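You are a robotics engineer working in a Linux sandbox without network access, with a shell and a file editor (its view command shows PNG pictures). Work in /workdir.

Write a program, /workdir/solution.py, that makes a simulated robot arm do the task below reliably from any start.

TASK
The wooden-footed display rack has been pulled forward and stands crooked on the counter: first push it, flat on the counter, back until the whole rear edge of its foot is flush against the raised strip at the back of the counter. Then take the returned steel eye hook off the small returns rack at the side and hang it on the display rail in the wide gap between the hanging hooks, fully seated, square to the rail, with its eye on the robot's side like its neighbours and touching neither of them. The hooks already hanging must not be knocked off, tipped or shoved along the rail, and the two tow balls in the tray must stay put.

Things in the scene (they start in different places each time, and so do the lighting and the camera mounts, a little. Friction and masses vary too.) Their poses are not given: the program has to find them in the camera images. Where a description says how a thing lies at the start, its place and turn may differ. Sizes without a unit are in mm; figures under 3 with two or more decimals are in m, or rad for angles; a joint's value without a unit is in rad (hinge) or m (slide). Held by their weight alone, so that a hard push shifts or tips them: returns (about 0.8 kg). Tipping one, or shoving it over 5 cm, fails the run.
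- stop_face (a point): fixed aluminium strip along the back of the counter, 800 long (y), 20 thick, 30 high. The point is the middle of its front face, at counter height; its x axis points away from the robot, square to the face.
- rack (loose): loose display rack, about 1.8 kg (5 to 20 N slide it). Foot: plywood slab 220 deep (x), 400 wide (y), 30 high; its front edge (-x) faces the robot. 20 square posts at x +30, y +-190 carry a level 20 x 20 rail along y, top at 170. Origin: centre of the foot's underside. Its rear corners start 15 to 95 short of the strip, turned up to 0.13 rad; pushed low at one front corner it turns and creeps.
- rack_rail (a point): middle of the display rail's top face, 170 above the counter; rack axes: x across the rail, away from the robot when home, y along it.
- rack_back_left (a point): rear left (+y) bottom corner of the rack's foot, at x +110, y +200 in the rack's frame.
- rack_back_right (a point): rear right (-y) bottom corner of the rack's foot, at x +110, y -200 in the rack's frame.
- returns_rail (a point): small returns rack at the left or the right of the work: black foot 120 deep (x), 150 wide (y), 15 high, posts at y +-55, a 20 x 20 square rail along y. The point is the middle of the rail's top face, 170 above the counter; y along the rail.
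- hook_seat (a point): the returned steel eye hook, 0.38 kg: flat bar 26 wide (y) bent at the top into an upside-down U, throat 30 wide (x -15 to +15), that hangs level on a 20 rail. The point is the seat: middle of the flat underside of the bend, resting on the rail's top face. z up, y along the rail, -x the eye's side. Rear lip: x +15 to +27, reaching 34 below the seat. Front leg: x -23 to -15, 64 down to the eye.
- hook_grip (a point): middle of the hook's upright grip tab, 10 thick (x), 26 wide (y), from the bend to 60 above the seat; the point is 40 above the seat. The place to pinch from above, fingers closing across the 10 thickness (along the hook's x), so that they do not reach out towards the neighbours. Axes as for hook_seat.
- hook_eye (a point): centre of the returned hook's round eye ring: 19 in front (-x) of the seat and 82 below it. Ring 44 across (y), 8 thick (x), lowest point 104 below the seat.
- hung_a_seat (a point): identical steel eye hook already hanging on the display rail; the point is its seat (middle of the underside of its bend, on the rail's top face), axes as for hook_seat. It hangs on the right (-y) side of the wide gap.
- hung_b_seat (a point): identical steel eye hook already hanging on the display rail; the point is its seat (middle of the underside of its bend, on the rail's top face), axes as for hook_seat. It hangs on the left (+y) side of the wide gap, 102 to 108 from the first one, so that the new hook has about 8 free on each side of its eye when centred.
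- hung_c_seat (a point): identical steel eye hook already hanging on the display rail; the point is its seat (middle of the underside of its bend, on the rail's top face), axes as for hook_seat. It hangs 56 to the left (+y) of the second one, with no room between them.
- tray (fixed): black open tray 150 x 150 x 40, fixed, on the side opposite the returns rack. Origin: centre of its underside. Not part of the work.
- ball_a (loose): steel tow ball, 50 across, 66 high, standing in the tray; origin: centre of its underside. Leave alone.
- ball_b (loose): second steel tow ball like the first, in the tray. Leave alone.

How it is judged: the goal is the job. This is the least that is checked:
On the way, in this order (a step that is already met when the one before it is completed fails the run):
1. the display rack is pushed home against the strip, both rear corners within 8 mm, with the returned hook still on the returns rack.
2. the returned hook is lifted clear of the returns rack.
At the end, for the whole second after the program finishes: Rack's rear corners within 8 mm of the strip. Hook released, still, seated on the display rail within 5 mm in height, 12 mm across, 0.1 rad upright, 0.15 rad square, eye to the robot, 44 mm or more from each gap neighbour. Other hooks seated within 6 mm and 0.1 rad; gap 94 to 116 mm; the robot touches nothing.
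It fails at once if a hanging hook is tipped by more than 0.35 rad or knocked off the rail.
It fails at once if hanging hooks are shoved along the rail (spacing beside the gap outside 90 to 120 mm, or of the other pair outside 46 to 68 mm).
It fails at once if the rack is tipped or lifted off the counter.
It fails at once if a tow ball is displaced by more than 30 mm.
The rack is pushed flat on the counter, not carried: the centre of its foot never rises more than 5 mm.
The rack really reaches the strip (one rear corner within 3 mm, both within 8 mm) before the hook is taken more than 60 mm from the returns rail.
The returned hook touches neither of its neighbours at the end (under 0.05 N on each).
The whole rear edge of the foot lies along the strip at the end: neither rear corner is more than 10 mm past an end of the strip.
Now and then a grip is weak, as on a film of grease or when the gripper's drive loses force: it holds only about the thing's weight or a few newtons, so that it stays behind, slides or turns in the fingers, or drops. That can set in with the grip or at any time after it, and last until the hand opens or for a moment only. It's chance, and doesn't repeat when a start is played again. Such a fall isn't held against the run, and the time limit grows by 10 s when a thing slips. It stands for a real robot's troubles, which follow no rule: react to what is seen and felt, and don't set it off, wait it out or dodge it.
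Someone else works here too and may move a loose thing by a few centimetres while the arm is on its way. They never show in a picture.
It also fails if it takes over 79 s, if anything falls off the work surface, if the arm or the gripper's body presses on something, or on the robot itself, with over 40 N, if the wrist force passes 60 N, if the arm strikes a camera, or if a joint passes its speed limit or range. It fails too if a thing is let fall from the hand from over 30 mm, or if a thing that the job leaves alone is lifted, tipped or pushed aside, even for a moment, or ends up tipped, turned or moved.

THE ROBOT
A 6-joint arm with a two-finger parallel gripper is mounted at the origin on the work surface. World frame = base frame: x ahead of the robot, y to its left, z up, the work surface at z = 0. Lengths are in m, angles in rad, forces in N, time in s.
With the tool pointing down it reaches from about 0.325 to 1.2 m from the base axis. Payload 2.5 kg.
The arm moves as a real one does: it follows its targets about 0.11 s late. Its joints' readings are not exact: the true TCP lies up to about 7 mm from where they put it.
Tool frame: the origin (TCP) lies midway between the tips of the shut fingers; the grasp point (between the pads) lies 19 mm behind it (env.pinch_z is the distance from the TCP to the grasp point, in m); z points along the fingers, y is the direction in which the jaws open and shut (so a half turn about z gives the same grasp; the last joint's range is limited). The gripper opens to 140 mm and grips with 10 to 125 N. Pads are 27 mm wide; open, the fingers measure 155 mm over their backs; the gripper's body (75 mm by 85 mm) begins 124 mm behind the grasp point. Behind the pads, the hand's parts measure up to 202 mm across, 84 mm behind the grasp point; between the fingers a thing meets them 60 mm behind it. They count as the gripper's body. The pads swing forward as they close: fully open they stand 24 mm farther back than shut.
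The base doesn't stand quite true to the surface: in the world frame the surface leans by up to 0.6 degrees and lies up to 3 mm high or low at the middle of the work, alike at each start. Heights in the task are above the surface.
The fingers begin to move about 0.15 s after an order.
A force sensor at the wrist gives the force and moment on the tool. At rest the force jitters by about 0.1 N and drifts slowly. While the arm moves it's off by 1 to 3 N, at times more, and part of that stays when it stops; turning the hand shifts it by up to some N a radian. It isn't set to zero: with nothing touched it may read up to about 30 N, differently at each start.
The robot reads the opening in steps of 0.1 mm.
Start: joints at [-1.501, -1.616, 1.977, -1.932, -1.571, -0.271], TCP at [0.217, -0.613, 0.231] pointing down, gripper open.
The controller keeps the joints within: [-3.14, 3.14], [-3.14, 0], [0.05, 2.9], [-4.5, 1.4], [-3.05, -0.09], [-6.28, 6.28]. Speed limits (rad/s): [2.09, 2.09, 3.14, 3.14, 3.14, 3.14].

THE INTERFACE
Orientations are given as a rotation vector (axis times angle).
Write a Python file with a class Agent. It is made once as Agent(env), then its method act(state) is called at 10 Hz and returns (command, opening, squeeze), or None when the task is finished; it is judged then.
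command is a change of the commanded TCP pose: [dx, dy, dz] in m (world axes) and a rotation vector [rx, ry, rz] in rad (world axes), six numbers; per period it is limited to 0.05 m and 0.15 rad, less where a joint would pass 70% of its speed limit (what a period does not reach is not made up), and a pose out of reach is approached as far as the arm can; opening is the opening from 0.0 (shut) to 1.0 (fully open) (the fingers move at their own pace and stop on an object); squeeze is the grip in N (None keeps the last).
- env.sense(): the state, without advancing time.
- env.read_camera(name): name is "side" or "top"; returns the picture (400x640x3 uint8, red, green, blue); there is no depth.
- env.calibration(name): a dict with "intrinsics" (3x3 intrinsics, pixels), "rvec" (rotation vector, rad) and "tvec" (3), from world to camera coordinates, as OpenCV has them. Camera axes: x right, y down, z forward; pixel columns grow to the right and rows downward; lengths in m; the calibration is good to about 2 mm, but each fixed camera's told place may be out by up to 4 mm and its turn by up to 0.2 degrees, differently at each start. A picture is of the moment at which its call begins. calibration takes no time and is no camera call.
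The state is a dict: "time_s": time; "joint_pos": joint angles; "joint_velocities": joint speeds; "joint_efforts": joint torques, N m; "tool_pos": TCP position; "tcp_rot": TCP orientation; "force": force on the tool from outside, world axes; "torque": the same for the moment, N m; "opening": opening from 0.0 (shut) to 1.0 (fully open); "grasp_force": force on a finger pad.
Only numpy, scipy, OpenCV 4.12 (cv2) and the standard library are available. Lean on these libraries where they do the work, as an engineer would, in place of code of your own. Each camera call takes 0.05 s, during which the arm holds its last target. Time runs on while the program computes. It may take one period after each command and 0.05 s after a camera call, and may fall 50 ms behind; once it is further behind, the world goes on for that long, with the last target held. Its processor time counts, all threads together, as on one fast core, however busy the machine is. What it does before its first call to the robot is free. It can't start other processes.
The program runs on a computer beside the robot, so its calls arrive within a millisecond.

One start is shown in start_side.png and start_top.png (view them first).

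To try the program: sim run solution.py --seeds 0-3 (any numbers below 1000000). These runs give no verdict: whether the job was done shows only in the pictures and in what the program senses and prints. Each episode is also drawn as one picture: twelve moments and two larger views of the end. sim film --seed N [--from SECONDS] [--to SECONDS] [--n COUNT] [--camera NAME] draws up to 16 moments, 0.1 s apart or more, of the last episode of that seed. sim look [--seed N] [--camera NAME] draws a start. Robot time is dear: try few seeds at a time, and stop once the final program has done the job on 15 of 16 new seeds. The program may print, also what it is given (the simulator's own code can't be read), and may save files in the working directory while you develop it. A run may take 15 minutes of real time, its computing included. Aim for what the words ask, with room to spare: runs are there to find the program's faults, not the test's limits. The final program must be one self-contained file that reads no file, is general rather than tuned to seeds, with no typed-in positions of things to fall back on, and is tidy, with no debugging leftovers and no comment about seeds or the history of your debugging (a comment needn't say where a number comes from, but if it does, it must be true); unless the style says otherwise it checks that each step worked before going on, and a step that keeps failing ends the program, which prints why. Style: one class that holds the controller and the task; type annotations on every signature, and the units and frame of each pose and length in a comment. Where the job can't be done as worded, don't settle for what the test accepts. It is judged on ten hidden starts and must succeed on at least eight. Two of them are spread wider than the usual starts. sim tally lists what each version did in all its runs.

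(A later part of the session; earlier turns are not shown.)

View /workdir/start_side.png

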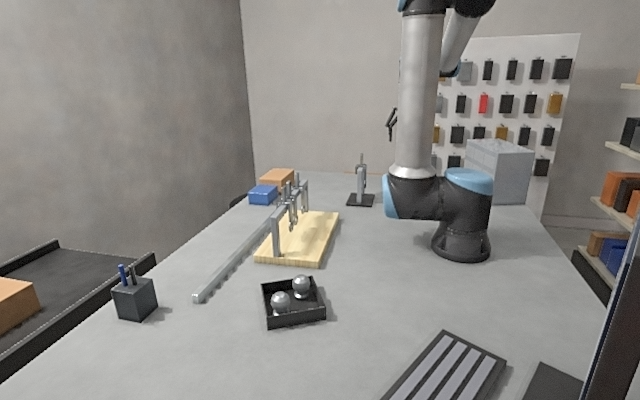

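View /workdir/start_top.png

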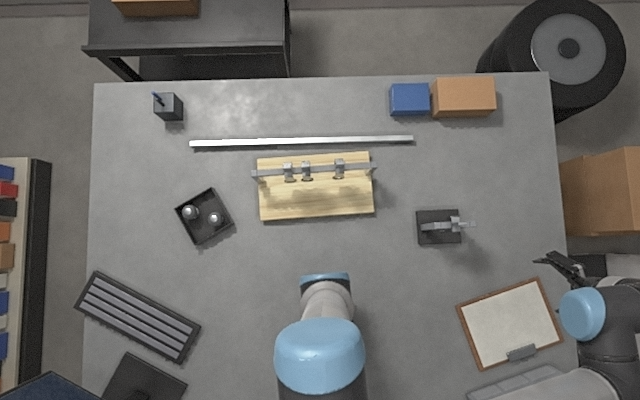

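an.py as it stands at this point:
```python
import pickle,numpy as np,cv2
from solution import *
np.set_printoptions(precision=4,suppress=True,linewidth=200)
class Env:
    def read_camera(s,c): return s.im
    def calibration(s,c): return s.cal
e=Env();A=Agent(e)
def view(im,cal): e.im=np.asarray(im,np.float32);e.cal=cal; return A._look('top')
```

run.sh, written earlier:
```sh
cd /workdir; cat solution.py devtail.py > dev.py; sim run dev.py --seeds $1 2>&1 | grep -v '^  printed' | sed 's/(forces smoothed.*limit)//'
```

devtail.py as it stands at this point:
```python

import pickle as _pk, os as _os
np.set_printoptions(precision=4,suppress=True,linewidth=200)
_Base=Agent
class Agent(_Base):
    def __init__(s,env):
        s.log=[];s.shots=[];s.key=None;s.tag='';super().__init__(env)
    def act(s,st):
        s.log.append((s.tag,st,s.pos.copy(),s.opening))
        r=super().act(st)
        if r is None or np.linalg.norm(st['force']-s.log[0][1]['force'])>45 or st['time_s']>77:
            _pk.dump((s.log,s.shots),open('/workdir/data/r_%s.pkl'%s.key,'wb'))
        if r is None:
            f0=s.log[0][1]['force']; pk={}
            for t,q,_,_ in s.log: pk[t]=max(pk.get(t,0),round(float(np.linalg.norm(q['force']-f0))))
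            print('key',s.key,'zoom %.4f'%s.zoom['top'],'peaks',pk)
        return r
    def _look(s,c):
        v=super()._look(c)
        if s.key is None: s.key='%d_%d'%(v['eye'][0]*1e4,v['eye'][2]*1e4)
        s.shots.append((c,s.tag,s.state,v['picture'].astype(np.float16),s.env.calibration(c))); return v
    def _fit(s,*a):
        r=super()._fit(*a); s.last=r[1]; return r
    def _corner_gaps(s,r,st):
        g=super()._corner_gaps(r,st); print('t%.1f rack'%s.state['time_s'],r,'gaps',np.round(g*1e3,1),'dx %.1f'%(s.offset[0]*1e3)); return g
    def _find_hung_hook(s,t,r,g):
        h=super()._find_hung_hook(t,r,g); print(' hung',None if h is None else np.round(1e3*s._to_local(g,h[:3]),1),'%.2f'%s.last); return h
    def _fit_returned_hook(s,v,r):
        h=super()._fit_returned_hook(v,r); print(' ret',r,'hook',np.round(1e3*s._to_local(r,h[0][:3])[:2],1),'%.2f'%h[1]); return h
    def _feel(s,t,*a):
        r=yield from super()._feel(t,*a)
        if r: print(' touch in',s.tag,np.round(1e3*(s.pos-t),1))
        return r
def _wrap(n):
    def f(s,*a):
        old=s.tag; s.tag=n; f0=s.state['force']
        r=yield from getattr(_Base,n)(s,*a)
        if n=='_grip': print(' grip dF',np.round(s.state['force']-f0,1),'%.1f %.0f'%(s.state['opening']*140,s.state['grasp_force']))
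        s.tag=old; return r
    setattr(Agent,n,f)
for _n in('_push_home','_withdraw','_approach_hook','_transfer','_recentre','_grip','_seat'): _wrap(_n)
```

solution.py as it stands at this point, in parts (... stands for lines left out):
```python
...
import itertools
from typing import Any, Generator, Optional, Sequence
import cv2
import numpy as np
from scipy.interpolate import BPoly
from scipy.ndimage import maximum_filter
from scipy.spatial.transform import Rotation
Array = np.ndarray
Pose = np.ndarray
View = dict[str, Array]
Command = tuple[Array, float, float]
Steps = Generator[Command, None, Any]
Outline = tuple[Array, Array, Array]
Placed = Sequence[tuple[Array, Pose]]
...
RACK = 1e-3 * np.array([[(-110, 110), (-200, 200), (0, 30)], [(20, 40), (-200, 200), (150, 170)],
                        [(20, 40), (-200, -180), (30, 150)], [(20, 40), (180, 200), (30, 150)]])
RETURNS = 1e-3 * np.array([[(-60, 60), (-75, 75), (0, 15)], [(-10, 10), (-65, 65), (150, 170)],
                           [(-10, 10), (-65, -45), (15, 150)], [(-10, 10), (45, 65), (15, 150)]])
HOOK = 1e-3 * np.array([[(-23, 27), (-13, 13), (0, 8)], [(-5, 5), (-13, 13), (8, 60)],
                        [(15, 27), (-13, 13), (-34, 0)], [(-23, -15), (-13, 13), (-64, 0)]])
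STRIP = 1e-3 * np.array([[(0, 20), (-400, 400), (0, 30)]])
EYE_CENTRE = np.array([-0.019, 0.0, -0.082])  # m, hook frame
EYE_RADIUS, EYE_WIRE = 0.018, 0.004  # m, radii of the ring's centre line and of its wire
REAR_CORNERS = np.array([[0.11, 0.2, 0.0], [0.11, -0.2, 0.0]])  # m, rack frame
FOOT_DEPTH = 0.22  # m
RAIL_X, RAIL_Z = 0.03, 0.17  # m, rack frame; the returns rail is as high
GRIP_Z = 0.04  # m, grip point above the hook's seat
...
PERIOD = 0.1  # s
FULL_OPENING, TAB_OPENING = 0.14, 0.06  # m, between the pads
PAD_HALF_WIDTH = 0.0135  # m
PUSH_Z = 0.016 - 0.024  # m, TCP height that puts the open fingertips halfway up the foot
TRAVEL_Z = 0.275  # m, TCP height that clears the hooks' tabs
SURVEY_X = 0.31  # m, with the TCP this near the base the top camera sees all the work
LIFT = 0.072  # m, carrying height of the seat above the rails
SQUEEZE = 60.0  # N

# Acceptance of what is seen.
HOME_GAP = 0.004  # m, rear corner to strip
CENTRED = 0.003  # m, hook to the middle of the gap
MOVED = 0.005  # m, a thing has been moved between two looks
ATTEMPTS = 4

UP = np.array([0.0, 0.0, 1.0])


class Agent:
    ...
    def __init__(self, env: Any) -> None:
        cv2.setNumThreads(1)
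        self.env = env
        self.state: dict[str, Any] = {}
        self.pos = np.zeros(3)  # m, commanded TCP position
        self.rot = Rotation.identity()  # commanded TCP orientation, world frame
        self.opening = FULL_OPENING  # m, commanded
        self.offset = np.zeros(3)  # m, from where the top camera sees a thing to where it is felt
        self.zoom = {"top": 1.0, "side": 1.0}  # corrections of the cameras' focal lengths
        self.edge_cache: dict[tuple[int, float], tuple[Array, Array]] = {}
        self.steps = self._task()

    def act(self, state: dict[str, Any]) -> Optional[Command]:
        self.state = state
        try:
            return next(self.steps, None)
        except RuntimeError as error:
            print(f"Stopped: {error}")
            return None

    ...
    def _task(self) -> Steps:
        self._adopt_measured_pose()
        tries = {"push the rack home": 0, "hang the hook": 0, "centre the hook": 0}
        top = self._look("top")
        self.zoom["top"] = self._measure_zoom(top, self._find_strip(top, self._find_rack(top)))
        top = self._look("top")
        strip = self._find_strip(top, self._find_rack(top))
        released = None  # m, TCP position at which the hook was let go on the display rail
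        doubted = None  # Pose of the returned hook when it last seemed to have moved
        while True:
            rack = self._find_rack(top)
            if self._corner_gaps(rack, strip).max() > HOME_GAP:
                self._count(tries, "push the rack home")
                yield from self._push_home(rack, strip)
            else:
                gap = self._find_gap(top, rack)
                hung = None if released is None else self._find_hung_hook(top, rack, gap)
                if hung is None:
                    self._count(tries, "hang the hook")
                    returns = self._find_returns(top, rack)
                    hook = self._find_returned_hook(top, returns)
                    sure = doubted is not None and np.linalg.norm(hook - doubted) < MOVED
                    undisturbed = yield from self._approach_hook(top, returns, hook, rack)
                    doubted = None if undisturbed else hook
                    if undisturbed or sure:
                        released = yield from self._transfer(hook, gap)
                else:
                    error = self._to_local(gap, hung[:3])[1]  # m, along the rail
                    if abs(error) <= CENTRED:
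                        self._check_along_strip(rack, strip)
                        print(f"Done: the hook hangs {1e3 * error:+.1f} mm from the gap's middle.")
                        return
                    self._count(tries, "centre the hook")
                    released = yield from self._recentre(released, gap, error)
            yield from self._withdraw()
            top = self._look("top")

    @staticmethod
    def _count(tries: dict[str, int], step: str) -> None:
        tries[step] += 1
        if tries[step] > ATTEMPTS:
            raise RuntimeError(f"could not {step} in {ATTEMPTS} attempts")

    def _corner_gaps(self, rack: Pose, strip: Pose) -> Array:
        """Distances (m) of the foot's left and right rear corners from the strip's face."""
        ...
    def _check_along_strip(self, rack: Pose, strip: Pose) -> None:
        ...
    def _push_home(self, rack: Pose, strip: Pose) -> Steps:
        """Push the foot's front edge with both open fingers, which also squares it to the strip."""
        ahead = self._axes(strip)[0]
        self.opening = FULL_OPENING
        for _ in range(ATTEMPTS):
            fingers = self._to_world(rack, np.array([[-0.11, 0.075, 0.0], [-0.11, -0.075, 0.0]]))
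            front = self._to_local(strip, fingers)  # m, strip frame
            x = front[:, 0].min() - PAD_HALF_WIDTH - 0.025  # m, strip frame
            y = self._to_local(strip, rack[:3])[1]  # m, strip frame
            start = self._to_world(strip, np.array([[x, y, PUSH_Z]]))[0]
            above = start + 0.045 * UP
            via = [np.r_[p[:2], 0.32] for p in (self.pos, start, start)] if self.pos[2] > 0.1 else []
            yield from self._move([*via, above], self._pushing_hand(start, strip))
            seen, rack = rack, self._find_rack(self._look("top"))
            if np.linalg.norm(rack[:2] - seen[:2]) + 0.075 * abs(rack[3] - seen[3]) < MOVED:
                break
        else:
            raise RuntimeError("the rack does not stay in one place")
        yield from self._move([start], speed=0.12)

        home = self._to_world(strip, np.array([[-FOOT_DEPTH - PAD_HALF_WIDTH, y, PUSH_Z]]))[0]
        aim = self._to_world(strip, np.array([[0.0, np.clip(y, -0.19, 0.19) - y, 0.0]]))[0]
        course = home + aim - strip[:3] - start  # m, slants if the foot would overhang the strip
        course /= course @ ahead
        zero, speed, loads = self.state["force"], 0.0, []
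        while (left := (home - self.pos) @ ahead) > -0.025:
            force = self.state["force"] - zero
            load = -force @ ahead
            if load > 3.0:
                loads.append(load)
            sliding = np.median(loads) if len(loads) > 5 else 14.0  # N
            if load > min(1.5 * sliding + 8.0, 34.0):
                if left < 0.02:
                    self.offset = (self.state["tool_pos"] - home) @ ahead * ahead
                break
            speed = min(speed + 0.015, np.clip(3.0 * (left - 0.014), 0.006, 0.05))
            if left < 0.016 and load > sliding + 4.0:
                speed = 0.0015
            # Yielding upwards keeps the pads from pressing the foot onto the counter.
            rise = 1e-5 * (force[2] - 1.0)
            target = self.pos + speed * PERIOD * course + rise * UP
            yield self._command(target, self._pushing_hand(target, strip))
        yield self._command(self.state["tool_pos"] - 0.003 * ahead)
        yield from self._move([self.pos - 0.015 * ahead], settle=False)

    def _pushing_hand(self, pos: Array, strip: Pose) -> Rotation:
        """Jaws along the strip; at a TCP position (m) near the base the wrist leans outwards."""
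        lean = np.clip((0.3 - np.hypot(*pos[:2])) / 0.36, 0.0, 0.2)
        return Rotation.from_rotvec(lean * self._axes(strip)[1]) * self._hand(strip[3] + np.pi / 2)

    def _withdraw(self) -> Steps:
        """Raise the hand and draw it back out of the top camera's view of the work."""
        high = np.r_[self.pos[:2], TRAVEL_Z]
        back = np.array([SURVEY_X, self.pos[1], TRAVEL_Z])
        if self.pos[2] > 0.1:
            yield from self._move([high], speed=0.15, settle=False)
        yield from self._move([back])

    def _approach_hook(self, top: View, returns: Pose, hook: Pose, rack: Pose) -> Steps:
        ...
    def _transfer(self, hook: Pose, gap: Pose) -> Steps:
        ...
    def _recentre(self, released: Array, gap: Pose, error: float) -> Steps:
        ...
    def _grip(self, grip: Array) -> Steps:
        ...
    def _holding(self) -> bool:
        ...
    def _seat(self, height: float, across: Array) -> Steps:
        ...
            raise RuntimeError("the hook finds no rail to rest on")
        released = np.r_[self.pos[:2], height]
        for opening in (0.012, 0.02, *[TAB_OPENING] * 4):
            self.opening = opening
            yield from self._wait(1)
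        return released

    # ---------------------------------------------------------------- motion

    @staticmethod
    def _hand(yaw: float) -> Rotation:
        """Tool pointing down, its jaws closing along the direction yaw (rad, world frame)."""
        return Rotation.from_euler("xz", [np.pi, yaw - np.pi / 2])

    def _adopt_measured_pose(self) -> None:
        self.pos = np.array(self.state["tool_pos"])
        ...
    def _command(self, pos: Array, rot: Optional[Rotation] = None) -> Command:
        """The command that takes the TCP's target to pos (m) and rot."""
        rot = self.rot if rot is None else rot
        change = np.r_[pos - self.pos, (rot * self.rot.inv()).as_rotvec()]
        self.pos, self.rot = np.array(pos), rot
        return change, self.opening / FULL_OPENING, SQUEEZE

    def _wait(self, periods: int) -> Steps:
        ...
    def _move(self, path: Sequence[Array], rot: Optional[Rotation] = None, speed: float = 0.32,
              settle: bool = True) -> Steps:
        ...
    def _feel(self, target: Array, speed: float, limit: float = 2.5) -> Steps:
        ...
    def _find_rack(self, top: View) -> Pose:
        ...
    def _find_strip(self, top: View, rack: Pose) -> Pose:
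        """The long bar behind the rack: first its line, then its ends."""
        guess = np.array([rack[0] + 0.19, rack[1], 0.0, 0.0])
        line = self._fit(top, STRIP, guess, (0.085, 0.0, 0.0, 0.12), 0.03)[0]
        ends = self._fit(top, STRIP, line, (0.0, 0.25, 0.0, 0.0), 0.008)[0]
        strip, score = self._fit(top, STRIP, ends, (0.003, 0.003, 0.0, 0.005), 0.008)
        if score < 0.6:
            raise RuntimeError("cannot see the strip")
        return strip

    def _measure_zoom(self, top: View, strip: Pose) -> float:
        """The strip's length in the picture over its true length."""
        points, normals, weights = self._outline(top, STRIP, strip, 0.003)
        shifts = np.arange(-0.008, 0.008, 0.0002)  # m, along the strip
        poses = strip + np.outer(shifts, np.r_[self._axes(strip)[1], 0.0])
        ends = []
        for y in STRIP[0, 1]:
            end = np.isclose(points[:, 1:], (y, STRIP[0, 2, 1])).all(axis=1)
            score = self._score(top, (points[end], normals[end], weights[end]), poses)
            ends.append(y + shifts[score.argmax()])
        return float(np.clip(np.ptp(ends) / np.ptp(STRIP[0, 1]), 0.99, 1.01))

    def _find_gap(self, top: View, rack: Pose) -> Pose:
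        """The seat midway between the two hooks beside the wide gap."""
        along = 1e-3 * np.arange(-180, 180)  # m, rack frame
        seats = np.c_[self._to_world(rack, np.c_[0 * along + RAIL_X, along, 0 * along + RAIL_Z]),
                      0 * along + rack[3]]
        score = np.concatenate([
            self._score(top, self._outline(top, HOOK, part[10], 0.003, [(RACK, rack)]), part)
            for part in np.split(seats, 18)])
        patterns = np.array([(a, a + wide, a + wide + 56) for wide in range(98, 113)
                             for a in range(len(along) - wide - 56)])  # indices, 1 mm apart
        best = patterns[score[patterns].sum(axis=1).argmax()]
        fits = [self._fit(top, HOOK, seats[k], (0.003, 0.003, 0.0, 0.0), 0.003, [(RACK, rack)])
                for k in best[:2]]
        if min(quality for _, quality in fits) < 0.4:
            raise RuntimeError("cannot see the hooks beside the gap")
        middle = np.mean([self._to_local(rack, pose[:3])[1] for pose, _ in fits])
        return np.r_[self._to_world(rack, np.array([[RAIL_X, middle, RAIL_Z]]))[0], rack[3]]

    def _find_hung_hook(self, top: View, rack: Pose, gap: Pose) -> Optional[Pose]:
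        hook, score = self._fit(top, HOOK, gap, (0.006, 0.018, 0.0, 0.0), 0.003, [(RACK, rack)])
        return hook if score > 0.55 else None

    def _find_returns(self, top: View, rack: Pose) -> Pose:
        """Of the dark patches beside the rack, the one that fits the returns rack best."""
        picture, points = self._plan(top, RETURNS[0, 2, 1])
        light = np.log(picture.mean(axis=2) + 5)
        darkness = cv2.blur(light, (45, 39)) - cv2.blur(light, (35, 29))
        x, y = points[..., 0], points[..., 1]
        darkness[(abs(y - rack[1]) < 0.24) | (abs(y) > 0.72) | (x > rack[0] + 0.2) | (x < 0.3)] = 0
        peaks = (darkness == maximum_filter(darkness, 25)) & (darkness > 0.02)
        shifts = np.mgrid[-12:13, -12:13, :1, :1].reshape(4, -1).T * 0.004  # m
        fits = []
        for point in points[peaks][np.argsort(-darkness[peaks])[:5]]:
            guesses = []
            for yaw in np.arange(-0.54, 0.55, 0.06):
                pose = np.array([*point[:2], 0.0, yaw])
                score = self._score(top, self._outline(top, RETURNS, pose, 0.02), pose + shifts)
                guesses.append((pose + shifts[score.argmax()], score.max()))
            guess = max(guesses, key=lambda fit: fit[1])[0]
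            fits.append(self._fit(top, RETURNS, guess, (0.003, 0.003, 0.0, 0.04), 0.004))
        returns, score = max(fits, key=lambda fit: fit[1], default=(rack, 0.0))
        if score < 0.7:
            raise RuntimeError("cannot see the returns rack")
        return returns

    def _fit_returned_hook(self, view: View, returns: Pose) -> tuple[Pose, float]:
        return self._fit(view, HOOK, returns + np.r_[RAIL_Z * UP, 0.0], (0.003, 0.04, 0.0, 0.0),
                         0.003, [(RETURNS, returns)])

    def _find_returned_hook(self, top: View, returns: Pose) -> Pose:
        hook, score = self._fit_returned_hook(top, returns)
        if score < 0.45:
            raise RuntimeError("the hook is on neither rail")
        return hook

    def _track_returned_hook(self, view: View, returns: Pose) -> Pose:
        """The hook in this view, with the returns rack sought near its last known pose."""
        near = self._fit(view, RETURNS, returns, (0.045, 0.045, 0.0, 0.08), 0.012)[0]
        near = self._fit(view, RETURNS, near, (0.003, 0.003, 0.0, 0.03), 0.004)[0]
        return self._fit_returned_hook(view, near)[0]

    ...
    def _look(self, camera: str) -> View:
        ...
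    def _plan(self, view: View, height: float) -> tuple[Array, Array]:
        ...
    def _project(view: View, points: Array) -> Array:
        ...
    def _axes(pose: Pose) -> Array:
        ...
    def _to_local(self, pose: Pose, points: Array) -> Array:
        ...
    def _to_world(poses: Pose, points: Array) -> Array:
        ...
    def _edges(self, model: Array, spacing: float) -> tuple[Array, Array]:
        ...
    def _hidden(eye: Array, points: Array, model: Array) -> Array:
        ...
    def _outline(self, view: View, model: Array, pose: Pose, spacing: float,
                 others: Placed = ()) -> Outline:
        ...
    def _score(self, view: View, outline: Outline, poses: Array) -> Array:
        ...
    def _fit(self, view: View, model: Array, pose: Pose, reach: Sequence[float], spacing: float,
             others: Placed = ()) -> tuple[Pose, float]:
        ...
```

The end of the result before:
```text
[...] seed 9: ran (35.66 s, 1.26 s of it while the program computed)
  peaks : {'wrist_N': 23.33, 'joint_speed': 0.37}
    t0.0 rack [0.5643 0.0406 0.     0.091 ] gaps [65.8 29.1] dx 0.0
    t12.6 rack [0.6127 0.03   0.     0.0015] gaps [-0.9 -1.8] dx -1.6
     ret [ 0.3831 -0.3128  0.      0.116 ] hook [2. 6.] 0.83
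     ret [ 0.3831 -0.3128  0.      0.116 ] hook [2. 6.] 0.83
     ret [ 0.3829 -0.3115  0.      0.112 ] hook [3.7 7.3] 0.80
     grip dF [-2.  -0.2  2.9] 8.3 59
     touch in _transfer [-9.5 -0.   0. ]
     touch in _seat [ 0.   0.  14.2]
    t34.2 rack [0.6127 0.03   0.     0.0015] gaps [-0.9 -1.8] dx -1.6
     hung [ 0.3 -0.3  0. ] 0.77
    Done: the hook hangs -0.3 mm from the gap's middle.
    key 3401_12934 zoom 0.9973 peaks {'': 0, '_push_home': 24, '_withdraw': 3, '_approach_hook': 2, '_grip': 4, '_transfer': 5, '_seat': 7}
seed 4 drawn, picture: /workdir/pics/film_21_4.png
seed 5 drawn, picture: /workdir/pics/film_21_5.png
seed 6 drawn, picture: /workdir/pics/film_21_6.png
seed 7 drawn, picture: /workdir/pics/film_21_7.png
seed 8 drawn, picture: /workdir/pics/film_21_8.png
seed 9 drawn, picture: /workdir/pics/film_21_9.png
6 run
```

```bash
cd /workdir; cat > a2.py <<'E'
from an import *
import glob
log,_=pickle.load(open('data/r_3294_12732.pkl','rb'))
for t,s,p,o in log:
    if 18.6<s['time_s']<21.3: print(t,'%.1f'%s['time_s'],np.round(1e3*s['tool_pos'],1),np.round(s['force']-log[0][1]['force'],1),'%.1f %.1f'%(s['opening']*140,s['grasp_force']))
for f in sorted(glob.glob('data/r_*')):
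    log,sh=pickle.load(open(f,'rb')); A.zoom['top']=1
    v=view(*sh[0][3:]); r=A._find_rack(v); s=A._find_strip(v,r); A.zoom['top']=A._measure_zoom(v,s)
    v=view(*sh[0][3:]); r=A._find_rack(v); s=A._find_strip(v,r)
    w=view(*sh[-1][3:]); r2=A._find_rack(w)
    p,n,wt=A._outline(v,STRIP,s,.008); m=np.isclose(p[:,[0,2]],(.02,.03)).all(1)
    g=np.mgrid[-20:21,:1,:1,-10:11].reshape(4,-1).T*[.0002,0,0,.0006]
    s2=s+g[A._score(v,(p[m],n[m],wt[m]),s+g).argmax()]
    print(f,np.round(1e3*A._corner_gaps(r2,s),1),np.round(1e3*A._corner_gaps(r2,s2),1), 'empty returns %.2f'%A._fit_returned_hook(w,A._find_returns(w,r2))[1],'empty gap %.2f'%A._fit(v,HOOK,A._find_gap(v,r),(0.006, 0.018, 0.0, 0.0), 0.003, [(RACK, r)])[1])
E
python3 a2.py
```

```text
_grip 18.7 [432.5 480.  201.5] [ 0.1 -0.  -0.1] 60.0 0.0
_grip 18.8 [432.5 479.9 199.8] [ 0.1 -0.1 -0.1] 60.0 0.0
_grip 18.9 [432.5 479.9 198.1] [ 0.1 -0.   0.1] 60.0 0.0
_grip 19.0 [432.5 479.9 196.4] [-0.1 -0.  -0.1] 60.0 0.0
_grip 19.1 [432.5 479.9 194.7] [ 0.  -0.1 -0.1] 60.0 0.0
_grip 19.2 [432.5 479.9 193. ] [ 0.3 -0.3 -0.4] 60.0 0.0
_grip 19.3 [432.5 479.9 191.6] [-0.  -0.4 -0.2] 60.0 0.0
_grip 19.4 [432.5 479.9 191.2] [ 0.1 -0.  -0.1] 60.0 0.0
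_grip 19.5 [432.5 479.9 191.2] [ 0.2  0.  -0.2] 50.1 0.0
_grip 19.6 [432.5 479.9 191.2] [ 0.2  0.  -0.1] 27.3 0.0
_grip 19.7 [432.5 479.9 191.2] [ 0.1  0.2 -0.2] 18.6 0.0
_grip 19.8 [432.6 480.  191.3] [ 0.  -0.  -0.2] 11.5 0.0
_grip 19.9 [432.7 480.  191.5] [0.1 0.3 2.6] 8.6 59.8
_grip 20.0 [432.7 480.  191.4] [0.2 0.  1.7] 8.6 59.5
_grip 20.1 [432.7 480.  191.4] [0.6 0.1 1.6] 8.6 59.5
_transfer 20.2 [432.5 479.9 191.4] [ 0.6  0.1 -1.7] 9.5 18.9
_transfer 20.3 [432.4 479.8 192.7] [ 0.5  0.4 -2. ] 9.5 17.6
_transfer 20.4 [432.4 479.8 196.2] [ 0.4  0.1 -2. ] 9.5 15.9
_transfer 20.5 [432.4 479.9 201.7] [-0.5 -0.1 -1.4] 9.5 13.7
_transfer 20.6 [432.4 479.9 209. ] [-0.1 -0.8 -1.5] 9.2 15.7
_transfer 20.7 [432.4 479.9 217.5] [-0.1 -0.3 -1.5] 9.1 17.3
_transfer 20.8 [432.4 479.9 226.7] [-0.3 -0.4 -1. ] 8.8 17.3
_transfer 20.9 [432.5 479.9 235.9] [ 0.6 -0.1  0.9] 2.1 0.0
_transfer 21.0 [432.6 480.  244.6] [ 0.3 -0.1  0.3] 0.0 0.0
_transfer 21.1 [432.6 480.  252. ] [ 0.1 -0.1  0. ] 0.0 0.0
_transfer 21.2 [432.6 480.  257.8] [ 0.3 -0.   0.2] 0.0 0.0
_transfer 21.3 [432.6 480.  261.4] [ 0.1 -0.2  0. ] 0.0 0.0
data/r_3294_12732.pkl [-0.6 -1.7] [ 0.7 -0.6] empty returns 0.40 empty gap 0.58
data/r_3321_12897.pkl [-0.1 -1. ] [ 0.9 -1. ] empty returns 0.33 empty gap 0.39
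data/r_3327_12939.pkl [-0.7 -0.1] [-0.5  0.1] empty returns 0.64 empty gap 0.51
data/r_3401_12934.pkl [-0.9 -1.8] [-1.  -2.4] empty returns 0.60 empty gap 0.57
data/r_3410_12811.pkl [-2.1 -1.8] [-2.9 -2.6] empty returns 0.68 empty gap 0.57
data/r_3418_12929.pkl [-0.7 -1. ] [-1.2 -1. ] empty returns 0.58 empty gap 0.57
data/r_3471_12670.pkl [-2.7 -1.6] [-2.3 -1.9] empty returns 0.52 empty gap 0.57
data/r_3550_12941.pkl [-1.9 -1.5] [-2.2 -3. ] empty returns 0.45 empty gap 0.55
data/r_3630_12840.pkl [-0.9 -1.5] [-0.8 -0.9] empty returns 0.48 empty gap 0.52
data/r_3691_12820.pkl [ 0.1 -1.5] [ 0.9 -1. ] empty returns 0.51 empty gap 0.39
```

```bash
cd /workdir; cat > a3.py <<'E'
from an import *
import glob
def stat(v,pose,others):
    p,n,w=A._outline(v,HOOK,pose,.003,others)
    d=np.diff(A._project(v,np.array([pose[:3],pose[:3]+.01*A._axes(pose)[1]])),axis=0)[0]; d/=np.linalg.norm(d)
    w2=w*abs(n@d); w2/=w2.sum()
    return A._score(v,(p,n,w),pose[None])[0],A._score(v,(p,n,w2),pose[None])[0]
def chg(v,w,pose):
    pts=np.array([[x,y,z] for x,z in[(-.02,.008),(-.015,.008),(.018,.008),(.024,.008),(0,.06),(0,.045),(-.023,-.03),(-.023,-.05)] for y in(-.009,0,.009)])
    px=A._project(v,A._to_world(pose,pts)).astype(np.float32)[None]
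    a,b=[cv2.remap(u['picture'],px,None,cv2.INTER_LINEAR)[0] for u in(v,w)]
    return [((k[:,0]-k[:,2])/k[:,0])[[0,1,2,3,4,5,18,19,20,21,22,23]].mean() for k in(a,b)]
for f in sorted(glob.glob('data/r_*')):
    log,sh=pickle.load(open(f,'rb')); A.zoom['top']=.996
    v=view(*[s for s in sh if s[0]=='top' and s[1]=='' and s[2]['time_s']>5][0][3:]); r=A._find_rack(v); w=view(*sh[-1][3:])
    g=A._find_gap(v,r); ret=A._find_returns(v,r)
    G=[stat(u,A._fit(u,HOOK,g,(0.006, 0.018, 0.0, 0.0), 0.003, [(RACK, r)])[0],[(RACK,r)]) for u in(w,v)]
    R=[stat(u,A._fit_returned_hook(u,ret)[0],[(RETURNS,ret)]) for u in(v,w)]
    print(f,'gap',np.round(np.array(G).T.ravel(),2),np.round(chg(w,v,g),2),'ret',np.round(np.array(R).T.ravel(),2))
E
python3 a3.py
```

```text
data/r_3294_12732.pkl gap [1.04 0.61 0.89 0.26] [0.19 0.24] ret [0.62 0.39 0.66 0.31]
data/r_3321_12897.pkl gap [0.81 0.38 0.65 0.09] [0.18 0.22] ret [0.87 0.33 0.83 0.26]
data/r_3327_12939.pkl gap [0.82 0.38 0.62 0.05] [0.18 0.27] ret [0.9  0.64 0.77 0.22]
data/r_3401_12934.pkl gap [0.77 0.54 0.81 0.25] [0.18 0.28] ret [ 0.83  0.59  1.01 -0.11]
data/r_3410_12811.pkl gap [0.74 0.59 0.7  0.37] [0.16 0.26] ret [1.46 0.67 1.46 0.13]
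data/r_3418_12929.pkl gap [0.89 0.56 0.72 0.29] [0.22 0.28] ret [0.67 0.58 0.67 0.26]
data/r_3471_12670.pkl gap [0.75 0.48 0.61 0.27] [0.19 0.25] ret [1.16 0.51 1.1  0.15]
data/r_3550_12941.pkl gap [0.92 0.57 0.77 0.31] [0.22 0.27] ret [ 1.    0.66  1.11 -0.1 ]
data/r_3630_12840.pkl gap [1.02 0.56 0.97 0.23] [0.13 0.26] ret [0.91 0.49 0.89 0.06]
data/r_3691_12820.pkl gap [0.71 0.42 0.63 0.18] [0.17 0.28] ret [0.96 0.51 0.81 0.4 ]
```

```bash
cd /workdir; python3 - <<'E'
s=open('solution.py').read()
def rep(a,b):
    global s
    assert s.count(a)==1,a
    s=s.replace(a,b)
def between(a,b,new):
    global s
    i=s.index(a); j=s.index(b,i); s=s[:i]+new+s[j:]
rep("SQUEEZE = 60.0  # N\n","SQUEEZE, FULL_SQUEEZE = 60.0, 125.0  # N\n")
rep("HOME_GAP = 0.004","HOME_GAP = 0.0035")
rep("CENTRED = 0.003","CENTRED = 0.0028")
rep('''        self.offset = np''','''        self.gripping = False  # the hook has been pinched and not yet let go
        self.weak = False  # this grip has lost force
        self.offset = np''')
rep('''        self.state = state
''','''        self.state = state
        self.weak = self.gripping and (self.weak or state["grasp_force"] < 0.7 * SQUEEZE)
''')
rep("FULL_OPENING, SQUEEZE\n","FULL_OPENING, FULL_SQUEEZE if self.weak else SQUEEZE\n")
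between("        released = None  # m","    @staticmethod\n    def _count",'''        felt_edge = None  # m, where the fingers felt the foot's front edge come to a stop
        empty_gap = None  # how much the gap looks like a hook while there is none in it
        on_returns = None  # how much the returned hook looks like one on the returns rail
        doubted = None  # Pose of the returned hook when it last seemed to have been moved
        while True:
            rack = self._find_rack(top)
            if felt_edge is None or self._corner_gaps(rack, strip).max() > HOME_GAP:
                self._count(tries, "push the rack home")
                felt_edge = yield from self._push_home(rack, strip)
                top = yield from self._survey()
                continue
            self.offset = (self._to_local(rack, felt_edge)[0] + FOOT_DEPTH / 2) * self._axes(rack)[0]
            gap = self._find_gap(top, rack)
            hung, likeness = self._find_hook(top, gap, 0.018, (RACK, rack))
            empty_gap = likeness if empty_gap is None else empty_gap
            if likeness > empty_gap + 0.2:
                error = self._to_local(gap, hung[:3])[1]  # m, along the rail
                if abs(error) <= CENTRED:
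                    self._check_along_strip(rack, strip)
                    print(f"Done: the hook hangs {1e3 * error:+.1f} mm from the middle of the gap.")
                    return
                self._count(tries, "centre the hook")
                yield from self._recentre(gap, error)
            else:
                self._count(tries, "hang the hook")
                returns = self._find_returns(top, rack)
                hook, likeness = self._find_returned_hook(top, returns)
                on_returns = likeness if on_returns is None else on_returns
                if likeness < min(0.6 * on_returns, 0.5):
                    raise RuntimeError("the hook has fallen and hangs on neither rail")
                confirmed = doubted is not None and np.linalg.norm((hook - doubted)[:2]) < MOVED
                undisturbed = yield from self._approach_hook(top, returns, rack, hook)
                doubted = None if undisturbed else hook
                if undisturbed or confirmed:
                    yield from self._transfer(hook, rack, gap)
                else:
                    print("Something has been moved: looking again.")
            top = yield from self._survey()

''')
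rep('''        """Push the foot's front edge with both open fingers, which also squares it to the strip."""
''','''        """Push the foot's front edge with both open fingers, which also squares it to the strip.

        Returns a point (m) of the edge where the fingers stalled, or None if they did not stall
        near its home.
        """
''')
rep('''        zero, speed, loads = self.state["force"], 0.0, []
''','''        zero, speed, loads, edge = self.state["force"], 0.0, [], None
''')
rep('''self.offset = (self.state["tool_pos"] - home) @ ahead * ahead''','''edge = self.state["tool_pos"] + PAD_HALF_WIDTH * ahead''')
rep('''0.015 * ahead], settle=False)
''','''0.015 * ahead], settle=False)
        return edge
''')
between("    def _withdraw","    # ---------------------------------------------------------------- motion",'''    def _survey(self) -> Steps:
        """Raise the hand, draw it back out of the top camera's way and return that view."""
        if self.pos[2] > 0.1:
            yield from self._move([np.r_[self.pos[:2], TRAVEL_Z]], speed=0.15, settle=False)
        yield from self._move([np.array([SURVEY_X, self.pos[1], TRAVEL_Z])])
        return self._look("top")

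    def _approach_hook(self, top: View, returns: Pose, rack: Pose, hook: Pose) -> Steps:
        """Hover over the returned hook; return whether it and the rack are still in place."""
        # On the robot's left the arm hides the returns rack from above, but the side camera is near.
        left = returns[1] > 0
        before = self._track_returned_hook(self._look("side") if left else top, returns)
        self.opening = TAB_OPENING
        yield from self._move([np.r_[self._grip_point(hook)[:2], TRAVEL_Z]], self._hand(hook[3]))
        top = self._look("top")
        after = self._track_returned_hook(self._look("side") if left else top, returns)
        return np.linalg.norm((after - before)[:2]) < MOVED and self._rack_in_place(top, rack)

    def _grip_point(self, seat: Pose) -> Array:
        """The TCP position (m) that holds the tab of a hook seated at this pose."""
        return seat[:3] + self.offset + (GRIP_Z - self.env.pinch_z) * UP

    def _transfer(self, hook: Pose, rack: Pose, gap: Pose) -> Steps:
        """Carry the hook to the gap: low, in front of both rails, never over the other hooks."""
        grip, seated = self._grip_point(hook), self._grip_point(gap)
        if not (yield from self._grip(grip, self._axes(hook)[0])):
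            return
        across = self._axes(gap)[0]
        before_gap = seated + LIFT * UP - 0.075 * across  # m, TCP waypoints
        out = grip + LIFT * UP - 0.07 * self._axes(hook)[0]
        out[0] = min(out[0], before_gap[0])
        corner = np.r_[out[0], before_gap[1:]]

        for command in itertools.chain(self._move([grip + LIFT * UP], speed=0.1, settle=False),
                                       self._move([out], speed=0.15, settle=False)):
            yield command
            if self.weak:
                print("The grip is weak: putting the hook back to take it afresh.")
                yield from self._put_back(grip)
                return
        yield from self._move([corner, before_gap], self._hand(gap[3]), 0.28)
        if not self._holding():
            print("The hook has slipped out of the fingers.")
            yield from self._release()
        elif self._rack_in_place(self._look("top"), rack):
            yield from self._move([seated + LIFT * UP - 0.003 * across], speed=0.12)
            yield from self._hang(seated[2], across)
        else:
            print("The rack has been moved: putting the hook back.")
            yield from self._move([corner, out], self._hand(hook[3]), 0.28)
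            yield from self._put_back(grip)

    def _hang(self, height: float, across: Array) -> Steps:
        """Centre the throat on the rail by touch and seat it, at about a TCP height (m)."""
        for _ in range(2):
            # With the front leg against the rail, the throat is half its play off centre.
            touched = yield from self._feel(self.pos + 0.015 * across, 0.008, 1.5)
            yield from self._move([self.pos - (0.005 if touched else 0.012) * across], settle=False)
            touched = yield from self._lower(height)
            # A hook that has slid in the fingers is seated early; any other has landed on its lip.
            if self.weak or (touched and self.pos[2] < height + 0.02):
                yield from self._release()
                return
            yield from self._move([np.r_[self.pos[:2], height + LIFT]], speed=0.1)
        raise RuntimeError("the hook does not go onto the rail")

    def _put_back(self, grip: Array) -> Steps:
        """Set the hook down where it was taken, at this TCP position (m)."""
        if self._holding():
            yield from self._move([np.r_[grip[:2], self.pos[2]]], speed=0.15)
            yield from self._lower(grip[2])
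        yield from self._release()

    def _recentre(self, gap: Pose, error: float) -> Steps:
        """Take the hook that hangs error (m) along the rail from the gap's middle and shift it."""
        across, along, _ = self._axes(gap)
        grip = self._grip_point(gap) + error * along
        self.opening = TAB_OPENING
        yield from self._move([np.r_[grip[:2], TRAVEL_Z]], self._hand(gap[3]))
        if (yield from self._grip(grip, across)):
            yield from self._move([self.pos + 0.004 * UP], settle=False)
            yield from self._move([self.pos - error * along], speed=0.03)
            yield from self._lower(grip[2])
            yield from self._release()

    def _grip(self, grip: Array, across: Array) -> Steps:
        """Come down to a TCP position (m) and pinch the tab; return whether it is held."""
        yield from self._move([grip + 0.012 * UP], speed=0.1)
        if (yield from self._feel(grip, 0.02)):
            yield from self._move([self.pos + 0.008 * UP])
        zero = self.state["force"]
        for self.opening in (0.036, 0.026, 0.018, 0.011, 0.0, 0.0, 0.0, 0.0):
            yield from self._wait(1)
        if not self._holding():
            print("The fingers did not close on the tab.")
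            yield from self._release()
            return False
        self.gripping = True
        # Give way across the rail if closing has pressed the hook against it.
        for _ in range(6):
            pull = (self.state["force"] - zero) @ across
            if abs(pull) < 1.2:
                break
            yield self._command(self.pos + 0.001 * np.sign(pull) * across)
            yield from self._wait(1)
        return True

    def _holding(self) -> bool:
        return 0.004 < self.state["opening"] * FULL_OPENING < 0.014

    def _lower(self, height: float) -> Steps:
        """Lower the hook to a rail expected at a TCP height (m); return whether it is felt."""
        if self.pos[2] > height + 0.05:
            yield from self._move([np.r_[self.pos[:2], height + 0.045]], speed=0.08)
        return (yield from self._feel(np.r_[self.pos[:2], height - 0.012], 0.012))

    def _release(self) -> Steps:
        self.gripping = False
        for self.opening in (0.012, 0.02, *[TAB_OPENING] * 4):
            yield from self._wait(1)

''')
between("    def _find_hung_hook","    def _find_returns",'''    def _find_hook(self, view: View, seat: Pose, reach: float,
                   stand: tuple[Array, Pose]) -> tuple[Pose, float]:
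        """The best hook within reach (m) of a seat on a stand's rail, and its likeness to one.

        The likeness counts only edges that face along the rail, which a bare rail does not have.
        """
        hook = self._fit(view, HOOK, seat, (0.003, reach, 0.0, 0.0), 0.003, [stand])[0]
        points, normals, weights = self._outline(view, HOOK, hook, 0.003, [stand])
        rail = self._project(view, hook[:3] + 0.01 * self._axes(hook)[1]) - self._project(view, hook[:3])
        weights = weights * np.abs(normals @ rail)
        return hook, self._score(view, (points, normals, weights / weights.sum()), hook[None])[0]

    def _rack_in_place(self, top: View, rack: Pose) -> bool:
        now = self._fit(top, RACK, rack, (0.04, 0.04, 0.0, 0.0), 0.016)[0]
        return bool(np.linalg.norm(now - rack) < MOVED)

''')
between("    def _fit_returned_hook","    def _track_returned_hook",'''    def _find_returned_hook(self, view: View, returns: Pose) -> tuple[Pose, float]:
        return self._find_hook(view, returns + np.r_[RAIL_Z * UP, 0.0], 0.04, (RETURNS, returns))

''')
rep("self._fit_returned_hook(view, near)","self._find_returned_hook(view, near)")
rep('''            raise RuntimeError("cannot see the strip")
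        return strip
''','''            raise RuntimeError("cannot see the strip")
        # The front face may be as bright as the top; the rear edge of the top is never in doubt.
        return self._slide_edge(top, strip, 0, STRIP[0, 0, 1], 0.004)
''')
between('''        points, normals, weights = self._outline(top, STRIP, strip, 0.003)''',"    def _find_gap",'''        right, left = (self._slide_edge(top, strip, 1, y, 0.008) for y in STRIP[0, 1])
        excess = self._to_local(right, left[:3])[1]  # m
        return float(np.clip(1 + excess / np.ptp(STRIP[0, 1]), 0.99, 1.01))

    def _slide_edge(self, top: View, strip: Pose, axis: int, place: float, reach: float) -> Pose:
        """Shift the strip up to reach (m) along an axis to fit its top edge at place (m) on it."""
        points, normals, weights = self._outline(top, STRIP, strip, 0.003)
        edge = np.isclose(points[:, (axis, 2)], (place, STRIP[0, 2, 1])).all(axis=1)
        poses = strip + np.outer(np.arange(-reach, reach, 0.0002), np.r_[self._axes(strip)[axis], 0])
        return poses[self._score(top, (points[edge], normals[edge], weights[edge]), poses).argmax()]

''')
rep('''(0.085, 0.0, 0.0, 0.12), 0.03)''','''(0.095, 0.0, 0.0, 0.15), 0.03)''')
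open('solution.py','w').write(s)
s=open('devtail.py').read()
between("    def _find_hung_hook","    def _feel",'''    def _find_hook(s,v,seat,*a):
        h=super()._find_hook(v,seat,*a); print('  ret' if a[1][0] is RETURNS else '  gap',seat,np.round(1e3*s._to_local(seat,h[0][:3])[:2],1),'%.2f'%h[1]); return h
    def _find_rack(s,v):
        r=super()._find_rack(v)
        if s.tag=='_push_home': print('  pre-push rack',r)
        return r
''')
rep("'_withdraw'","'_survey'");rep("'_seat'","'_hang','_put_back'")
rep("        r=super().act(st)\n","        w=s.weak; r=super().act(st)\n        if s.weak and not w: print('WEAK',s.tag,st['time_s'])\n")
rep("gaps',np.round(g*1e3,1)","gaps',np.round(g*1e3,1)")
open('devtail.py','w').write(s)
E
bash run.sh 10-17
```

```text
seed 10: ran (36.92 s, 1.42 s of it while the program computed)
  peaks : {'wrist_N': 33.22, 'joint_speed': 0.59}
      pre-push rack [ 0.5143 -0.0446  0.      0.0474]
    t13.1 rack [ 0.578 -0.05   0.    -0.005] gaps [-0.2  0.5] dx 0.0
      gap [ 0.6078 -0.0926  0.17   -0.005 ] [-2.3 21. ] 0.33
      ret [0.458  0.3586 0.17   0.1973] [-3.  -5.4] 0.82
      ret [0.4541 0.3679 0.17   0.2147] [-0.7 -4.6] 1.07
      ret [0.4541 0.368  0.17   0.216 ] [-0.7 -5. ] 1.08
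     grip dF [ 0.1 -0.1  1.8] 8.4 60
     touch in _hang [-7.5  0.   0. ]
     touch in _hang [ 0.  0. 14.]
    t35.4 rack [ 0.578  -0.0506  0.     -0.005 ] gaps [-0.2  0.5] dx 2.6
      gap [ 0.6078 -0.0934  0.17   -0.005 ] [1.7 2.3] 0.68
    Done: the hook hangs +2.3 mm from the middle of the gap.
    key 3677_12996 zoom 0.9948 peaks {'': 0, '_push_home': 34, '_survey': 2, '_approach_hook': 2, '_grip': 3, '_transfer': 5, '_hang': 6}
seed 11: ran (38.43 s, 1.52 s of it while the program computed)
  peaks : {'wrist_N': 27.33, 'joint_speed': 0.53}
      pre-push rack [ 0.4745  0.0601  0.     -0.1117]
    t14.6 rack [0.542  0.0733 0.     0.003 ] gaps [-0.3 -1.5] dx 0.0
      gap [0.5719 0.095  0.17   0.003 ] [ -1.3 -21.9] 0.33
      ret [0.457  0.4773 0.17   0.0173] [ 0.6 -7.7] 0.87
      ret [0.4657 0.4767 0.17   0.0307] [ 2.  -7.7] 0.88
      ret [0.466  0.4765 0.17   0.0267] [ 1. -7.] 0.83
     grip dF [0.5 0.4 1.6] 8.4 59
     touch in _hang [-7.6 -0.   0. ]
     touch in _hang [ 0.   0.  10.4]
    t36.9 rack [0.5417 0.0733 0.     0.005 ] gaps [ 0.4 -1.6] dx 7.0
      gap [0.5716 0.0951 0.17   0.005 ] [0.  1.6] 0.67
    Done: the hook hangs +1.6 mm from the middle of the gap.
    key 3391_12994 zoom 0.9950 peaks {'': 0, '_push_home': 27, '_survey': 2, '_approach_hook': 2, '_grip': 3, '_transfer': 5, '_hang': 6}
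seed 12: ran (46.83 s, 2.43 s of it while the program computed)
  peaks : {'wrist_N': 27.85, 'joint_speed': 0.56}
      pre-push rack [ 0.5389 -0.0289  0.      0.0431]
    t13.3 rack [ 0.6033 -0.034   0.     -0.003 ] gaps [-2.6 -2.8] dx 0.0
      gap [ 0.6333 -0.0196  0.17   -0.003 ] [-5.  21.9] 0.09
      ret [ 0.4871  0.3824  0.17   -0.1573] [1.3 4.7] 1.02
      ret [ 0.4885  0.3852  0.17   -0.144 ] [0.4 5.9] 1.39
      ret [ 0.4885  0.3849  0.17   -0.148 ] [0.7 5.9] 1.36
     grip dF [0.8 0.5 1.7] 8.4 59
    The grip is weak: putting the hook back to take it afresh.
    WEAK _put_back 20.65
     touch in _put_back [ 0.   0.  14.7]
    t24.1 rack [ 0.6033 -0.034   0.     -0.0035] gaps [-2.7 -2.7] dx 0.7
      gap [ 0.6334 -0.019   0.17   -0.0035] [-1.  21.3] 0.16
      ret [ 0.4871  0.3824  0.17   -0.1533] [0.6 4.3] 1.10
      ret [ 0.4886  0.3852  0.17   -0.144 ] [-1.   5.4] 1.34
      ret [ 0.4885  0.3852  0.17   -0.1453] [-1.   5.4] 1.35
     grip dF [0.4 0.4 1.1] 8.4 59
     touch in _hang [-7.5  0.   0. ]
     touch in _hang [ 0.   0.  13.6]
    t45.3 rack [ 0.6033 -0.034   0.     -0.003 ] gaps [-2.6 -2.8] dx 0.6
      gap [ 0.6333 -0.0189  0.17   -0.003 ] [-1.   2.7] 0.87
    Done: the hook hangs +2.7 mm from the middle of the gap.
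    key 3517_12828 zoom 0.9982 peaks {'': 0, '_push_home': 28, '_survey': 2, '_approach_hook': 2, '_grip': 3, '_transfer': 5, '_put_back': 9, '_hang': 15}
seed 13: ran (36.96 s, 1.56 s of it while the program computed)
  peaks : {'wrist_N': 20.96, 'joint_speed': 0.33}
      pre-push rack [ 0.5352 -0.1216  0.      0.0283]
    t12.9 rack [ 0.5973 -0.124   0.      0.0015] gaps [-2.5 -2.8] dx 0.0
      gap [ 0.6273 -0.1075  0.17    0.0015] [  6.9 -19.9] 0.08
      ret [ 0.442  -0.4557  0.17    0.004 ] [  0.7 -14.7] 0.80
      ret [ 0.4419 -0.4558  0.17   -0.0013] [  1.  -14.7] 0.81
      ret [ 0.442  -0.4558  0.17    0.    ] [  1.  -14.7] 0.80
     grip dF [-0.2 -0.4  1.5] 8.3 59
     touch in _hang [-6.8 -0.   0. ]
     touch in _hang [ 0.   0.  13.5]
    t35.4 rack [ 0.5977 -0.1237  0.      0.    ] gaps [-3.2 -2.9] dx -2.2
      gap [ 0.6277 -0.1077  0.17    0.    ] [-2.3 -1.3] 0.77
    Done: the hook hangs -1.3 mm from the middle of the gap.
    key 3654_12947 zoom 0.9985 peaks {'': 0, '_push_home': 20, '_survey': 2, '_approach_hook': 2, '_grip': 2, '_transfer': 5, '_hang': 12}
seed 14: ran (41.03 s, 2.23 s of it while the program computed)
  peaks : {'wrist_N': 26.95, 'joint_speed': 0.43}
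      pre-push rack [0.5064 0.0869 0.     0.0686]
    t13.9 rack [0.5533 0.08   0.     0.0035] gaps [-1.2 -1.9] dx 0.0
      gap [0.5834 0.041  0.17   0.0035] [ -4.7 -21.9] 0.22
      ret [ 0.493  -0.3154  0.17   -0.0973] [ -2.1 -11.6] 0.82
      ret [ 0.493  -0.3154  0.17   -0.0973] [ -2.1 -11.6] 0.82
      ret [ 0.4928 -0.3151  0.17   -0.1013] [  6.9 -12.3] 0.67
    Something has been moved: looking again.
    t19.2 rack [0.5536 0.08   0.     0.003 ] gaps [-1.6 -2.1] dx 4.2
      gap [0.5837 0.0409 0.17   0.003 ] [ -4.7 -21.9] 0.25
      ret [ 0.493  -0.3154  0.17   -0.0933] [ -2.3 -11.7] 0.81
      ret [ 0.493  -0.3154  0.17   -0.0933] [ -2.3 -11.7] 0.81
      ret [ 0.4928 -0.3148  0.17   -0.1013] [  6.9 -12.6] 0.67
     grip dF [-0.  -0.4  1.2] 8.3 59
     touch in _hang [-7.6 -0.   0. ]
     touch in _hang [ 0.   0.  13.5]
    t39.5 rack [0.5533 0.0803 0.     0.003 ] gaps [-1.4 -1.9] dx 3.9
      gap [0.5835 0.0412 0.17   0.003 ] [ 0.  -0.6] 0.87
    Done: the hook hangs -0.6 mm from the middle of the gap.
    key 3625_12862 zoom 0.9995 peaks {'': 0, '_push_home': 27, '_survey': 2, '_approach_hook': 2, '_grip': 2, '_transfer': 5, '_hang': 11}
seed 15: ran (37.34 s, 1.34 s of it while the program computed)
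  peaks : {'wrist_N': 25.04, 'joint_speed': 0.57}
      pre-push rack [ 0.4929 -0.0817  0.      0.0606]
    t13.0 rack [ 0.5604 -0.088   0.      0.    ] gaps [-0.8 -1.1] dx 0.0
      gap [ 0.5904 -0.1252  0.17    0.    ] [-2.6 21. ] 0.19
      ret [0.4448 0.3511 0.17   0.2173] [ 0.  -4.3] 1.05
      ret [0.4403 0.3543 0.17   0.196 ] [ 1.7 -0.4] 1.38
      ret [0.4403 0.3543 0.17   0.196 ] [ 2.  -0.7] 1.33
     grip dF [0.7 0.4 1.7] 8.4 59
     touch in _hang [-7.6  0.   0. ]
     touch in _hang [ 0.   0.  10.7]
    t35.9 rack [ 0.5603 -0.088   0.      0.    ] gaps [-0.7 -1. ] dx 2.1
      gap [ 0.5903 -0.125   0.17    0.    ] [0.  1.3] 1.00
    Done: the hook hangs +1.3 mm from the middle of the gap.
    key 3374_12935 zoom 0.9972 peaks {'': 0, '_push_home': 26, '_survey': 3, '_approach_hook': 2, '_grip': 3, '_transfer': 5, '_hang': 8}
seed 16: ran (36.61 s, 1.41 s of it while the program computed)
  peaks : {'wrist_N': 30.26, 'joint_speed': 0.35}
      pre-push rack [ 0.5323 -0.0399  0.      0.0958]
    t13.7 rack [ 0.593  -0.0506  0.     -0.0015] gaps [-3.  -3.4] dx 0.0
      gap [ 0.6229 -0.139   0.17   -0.0015] [-2.3 21.9] 0.22
      ret [ 0.4744 -0.3631  0.17   -0.112 ] [-0.7  6.3] 1.40
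      ret [ 0.4744 -0.363   0.17   -0.112 ] [-0.7  6.3] 1.40
      ret [ 0.4744 -0.3628  0.17   -0.1173] [-2.   7.4] 0.83
     grip dF [ 0.3 -0.4  1.7] 8.3 60
     touch in _hang [-8.3  0.   0. ]
     touch in _hang [ 0.   0.  13.3]
    t35.1 rack [ 0.593  -0.0503  0.     -0.0015] gaps [-3.  -3.4] dx 2.6
      gap [ 0.6229 -0.139   0.17   -0.0015] [-1.  -1.3] 0.77
    Done: the hook hangs -1.3 mm from the middle of the gap.
    key 3434_12907 zoom 0.9968 peaks {'': 0, '_push_home': 30, '_survey': 2, '_approach_hook': 2, '_grip': 3, '_transfer': 4, '_hang': 11}
seed 17: ran (39.29 s, 1.49 s of it while the program computed)
  peaks : {'wrist_N': 27.93, 'joint_speed': 0.56}
      pre-push rack [ 0.5202 -0.012   0.     -0.0157]
    t14.8 rack [ 0.579  -0.01    0.     -0.0007] gaps [-2.1 -1.6] dx 0.0
      gap [ 0.609  -0.0143  0.17   -0.0007] [ 0.3 20.3] 0.19
      ret [ 0.3792  0.3511  0.17   -0.144 ] [ 1.3 -2.3] 1.36
      ret [ 0.3864  0.345   0.17   -0.1573] [ 0.3 -3. ] 1.15
      ret [ 0.3864  0.345   0.17   -0.1573] [ 0.3 -3. ] 1.00
     grip dF [0.2 0.1 1.9] 8.3 59
     touch in _hang [-7.6  0.   0. ]
     touch in _hang [ 0.   0.  11.6]
    t37.8 rack [ 0.579  -0.0103  0.     -0.0005] gaps [-2.1 -1.6] dx 6.3
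      gap [ 0.609  -0.0145  0.17   -0.0005] [1.3 1.7] 0.59
    Done: the hook hangs +1.7 mm from the middle of the gap.
    key 3702_12795 zoom 0.9952 peaks {'': 0, '_push_home': 28, '_survey': 2, '_approach_hook': 2, '_grip': 3, '_transfer': 5, '_hang': 7}
seed 10 drawn, picture: /workdir/pics/film_29_10.png
seed 11 drawn, picture: /workdir/pics/film_29_11.png
seed 12 drawn, picture: /workdir/pics/film_29_12.png
seed 13 drawn, picture: /workdir/pics/film_29_13.png
seed 14 drawn, picture: /workdir/pics/film_29_14.png
seed 15 drawn, picture: /workdir/pics/film_29_15.png
seed 16 drawn, picture: /workdir/pics/film_29_16.png
seed 17 drawn, picture: /workdir/pics/film_29_17.png
8 run
```

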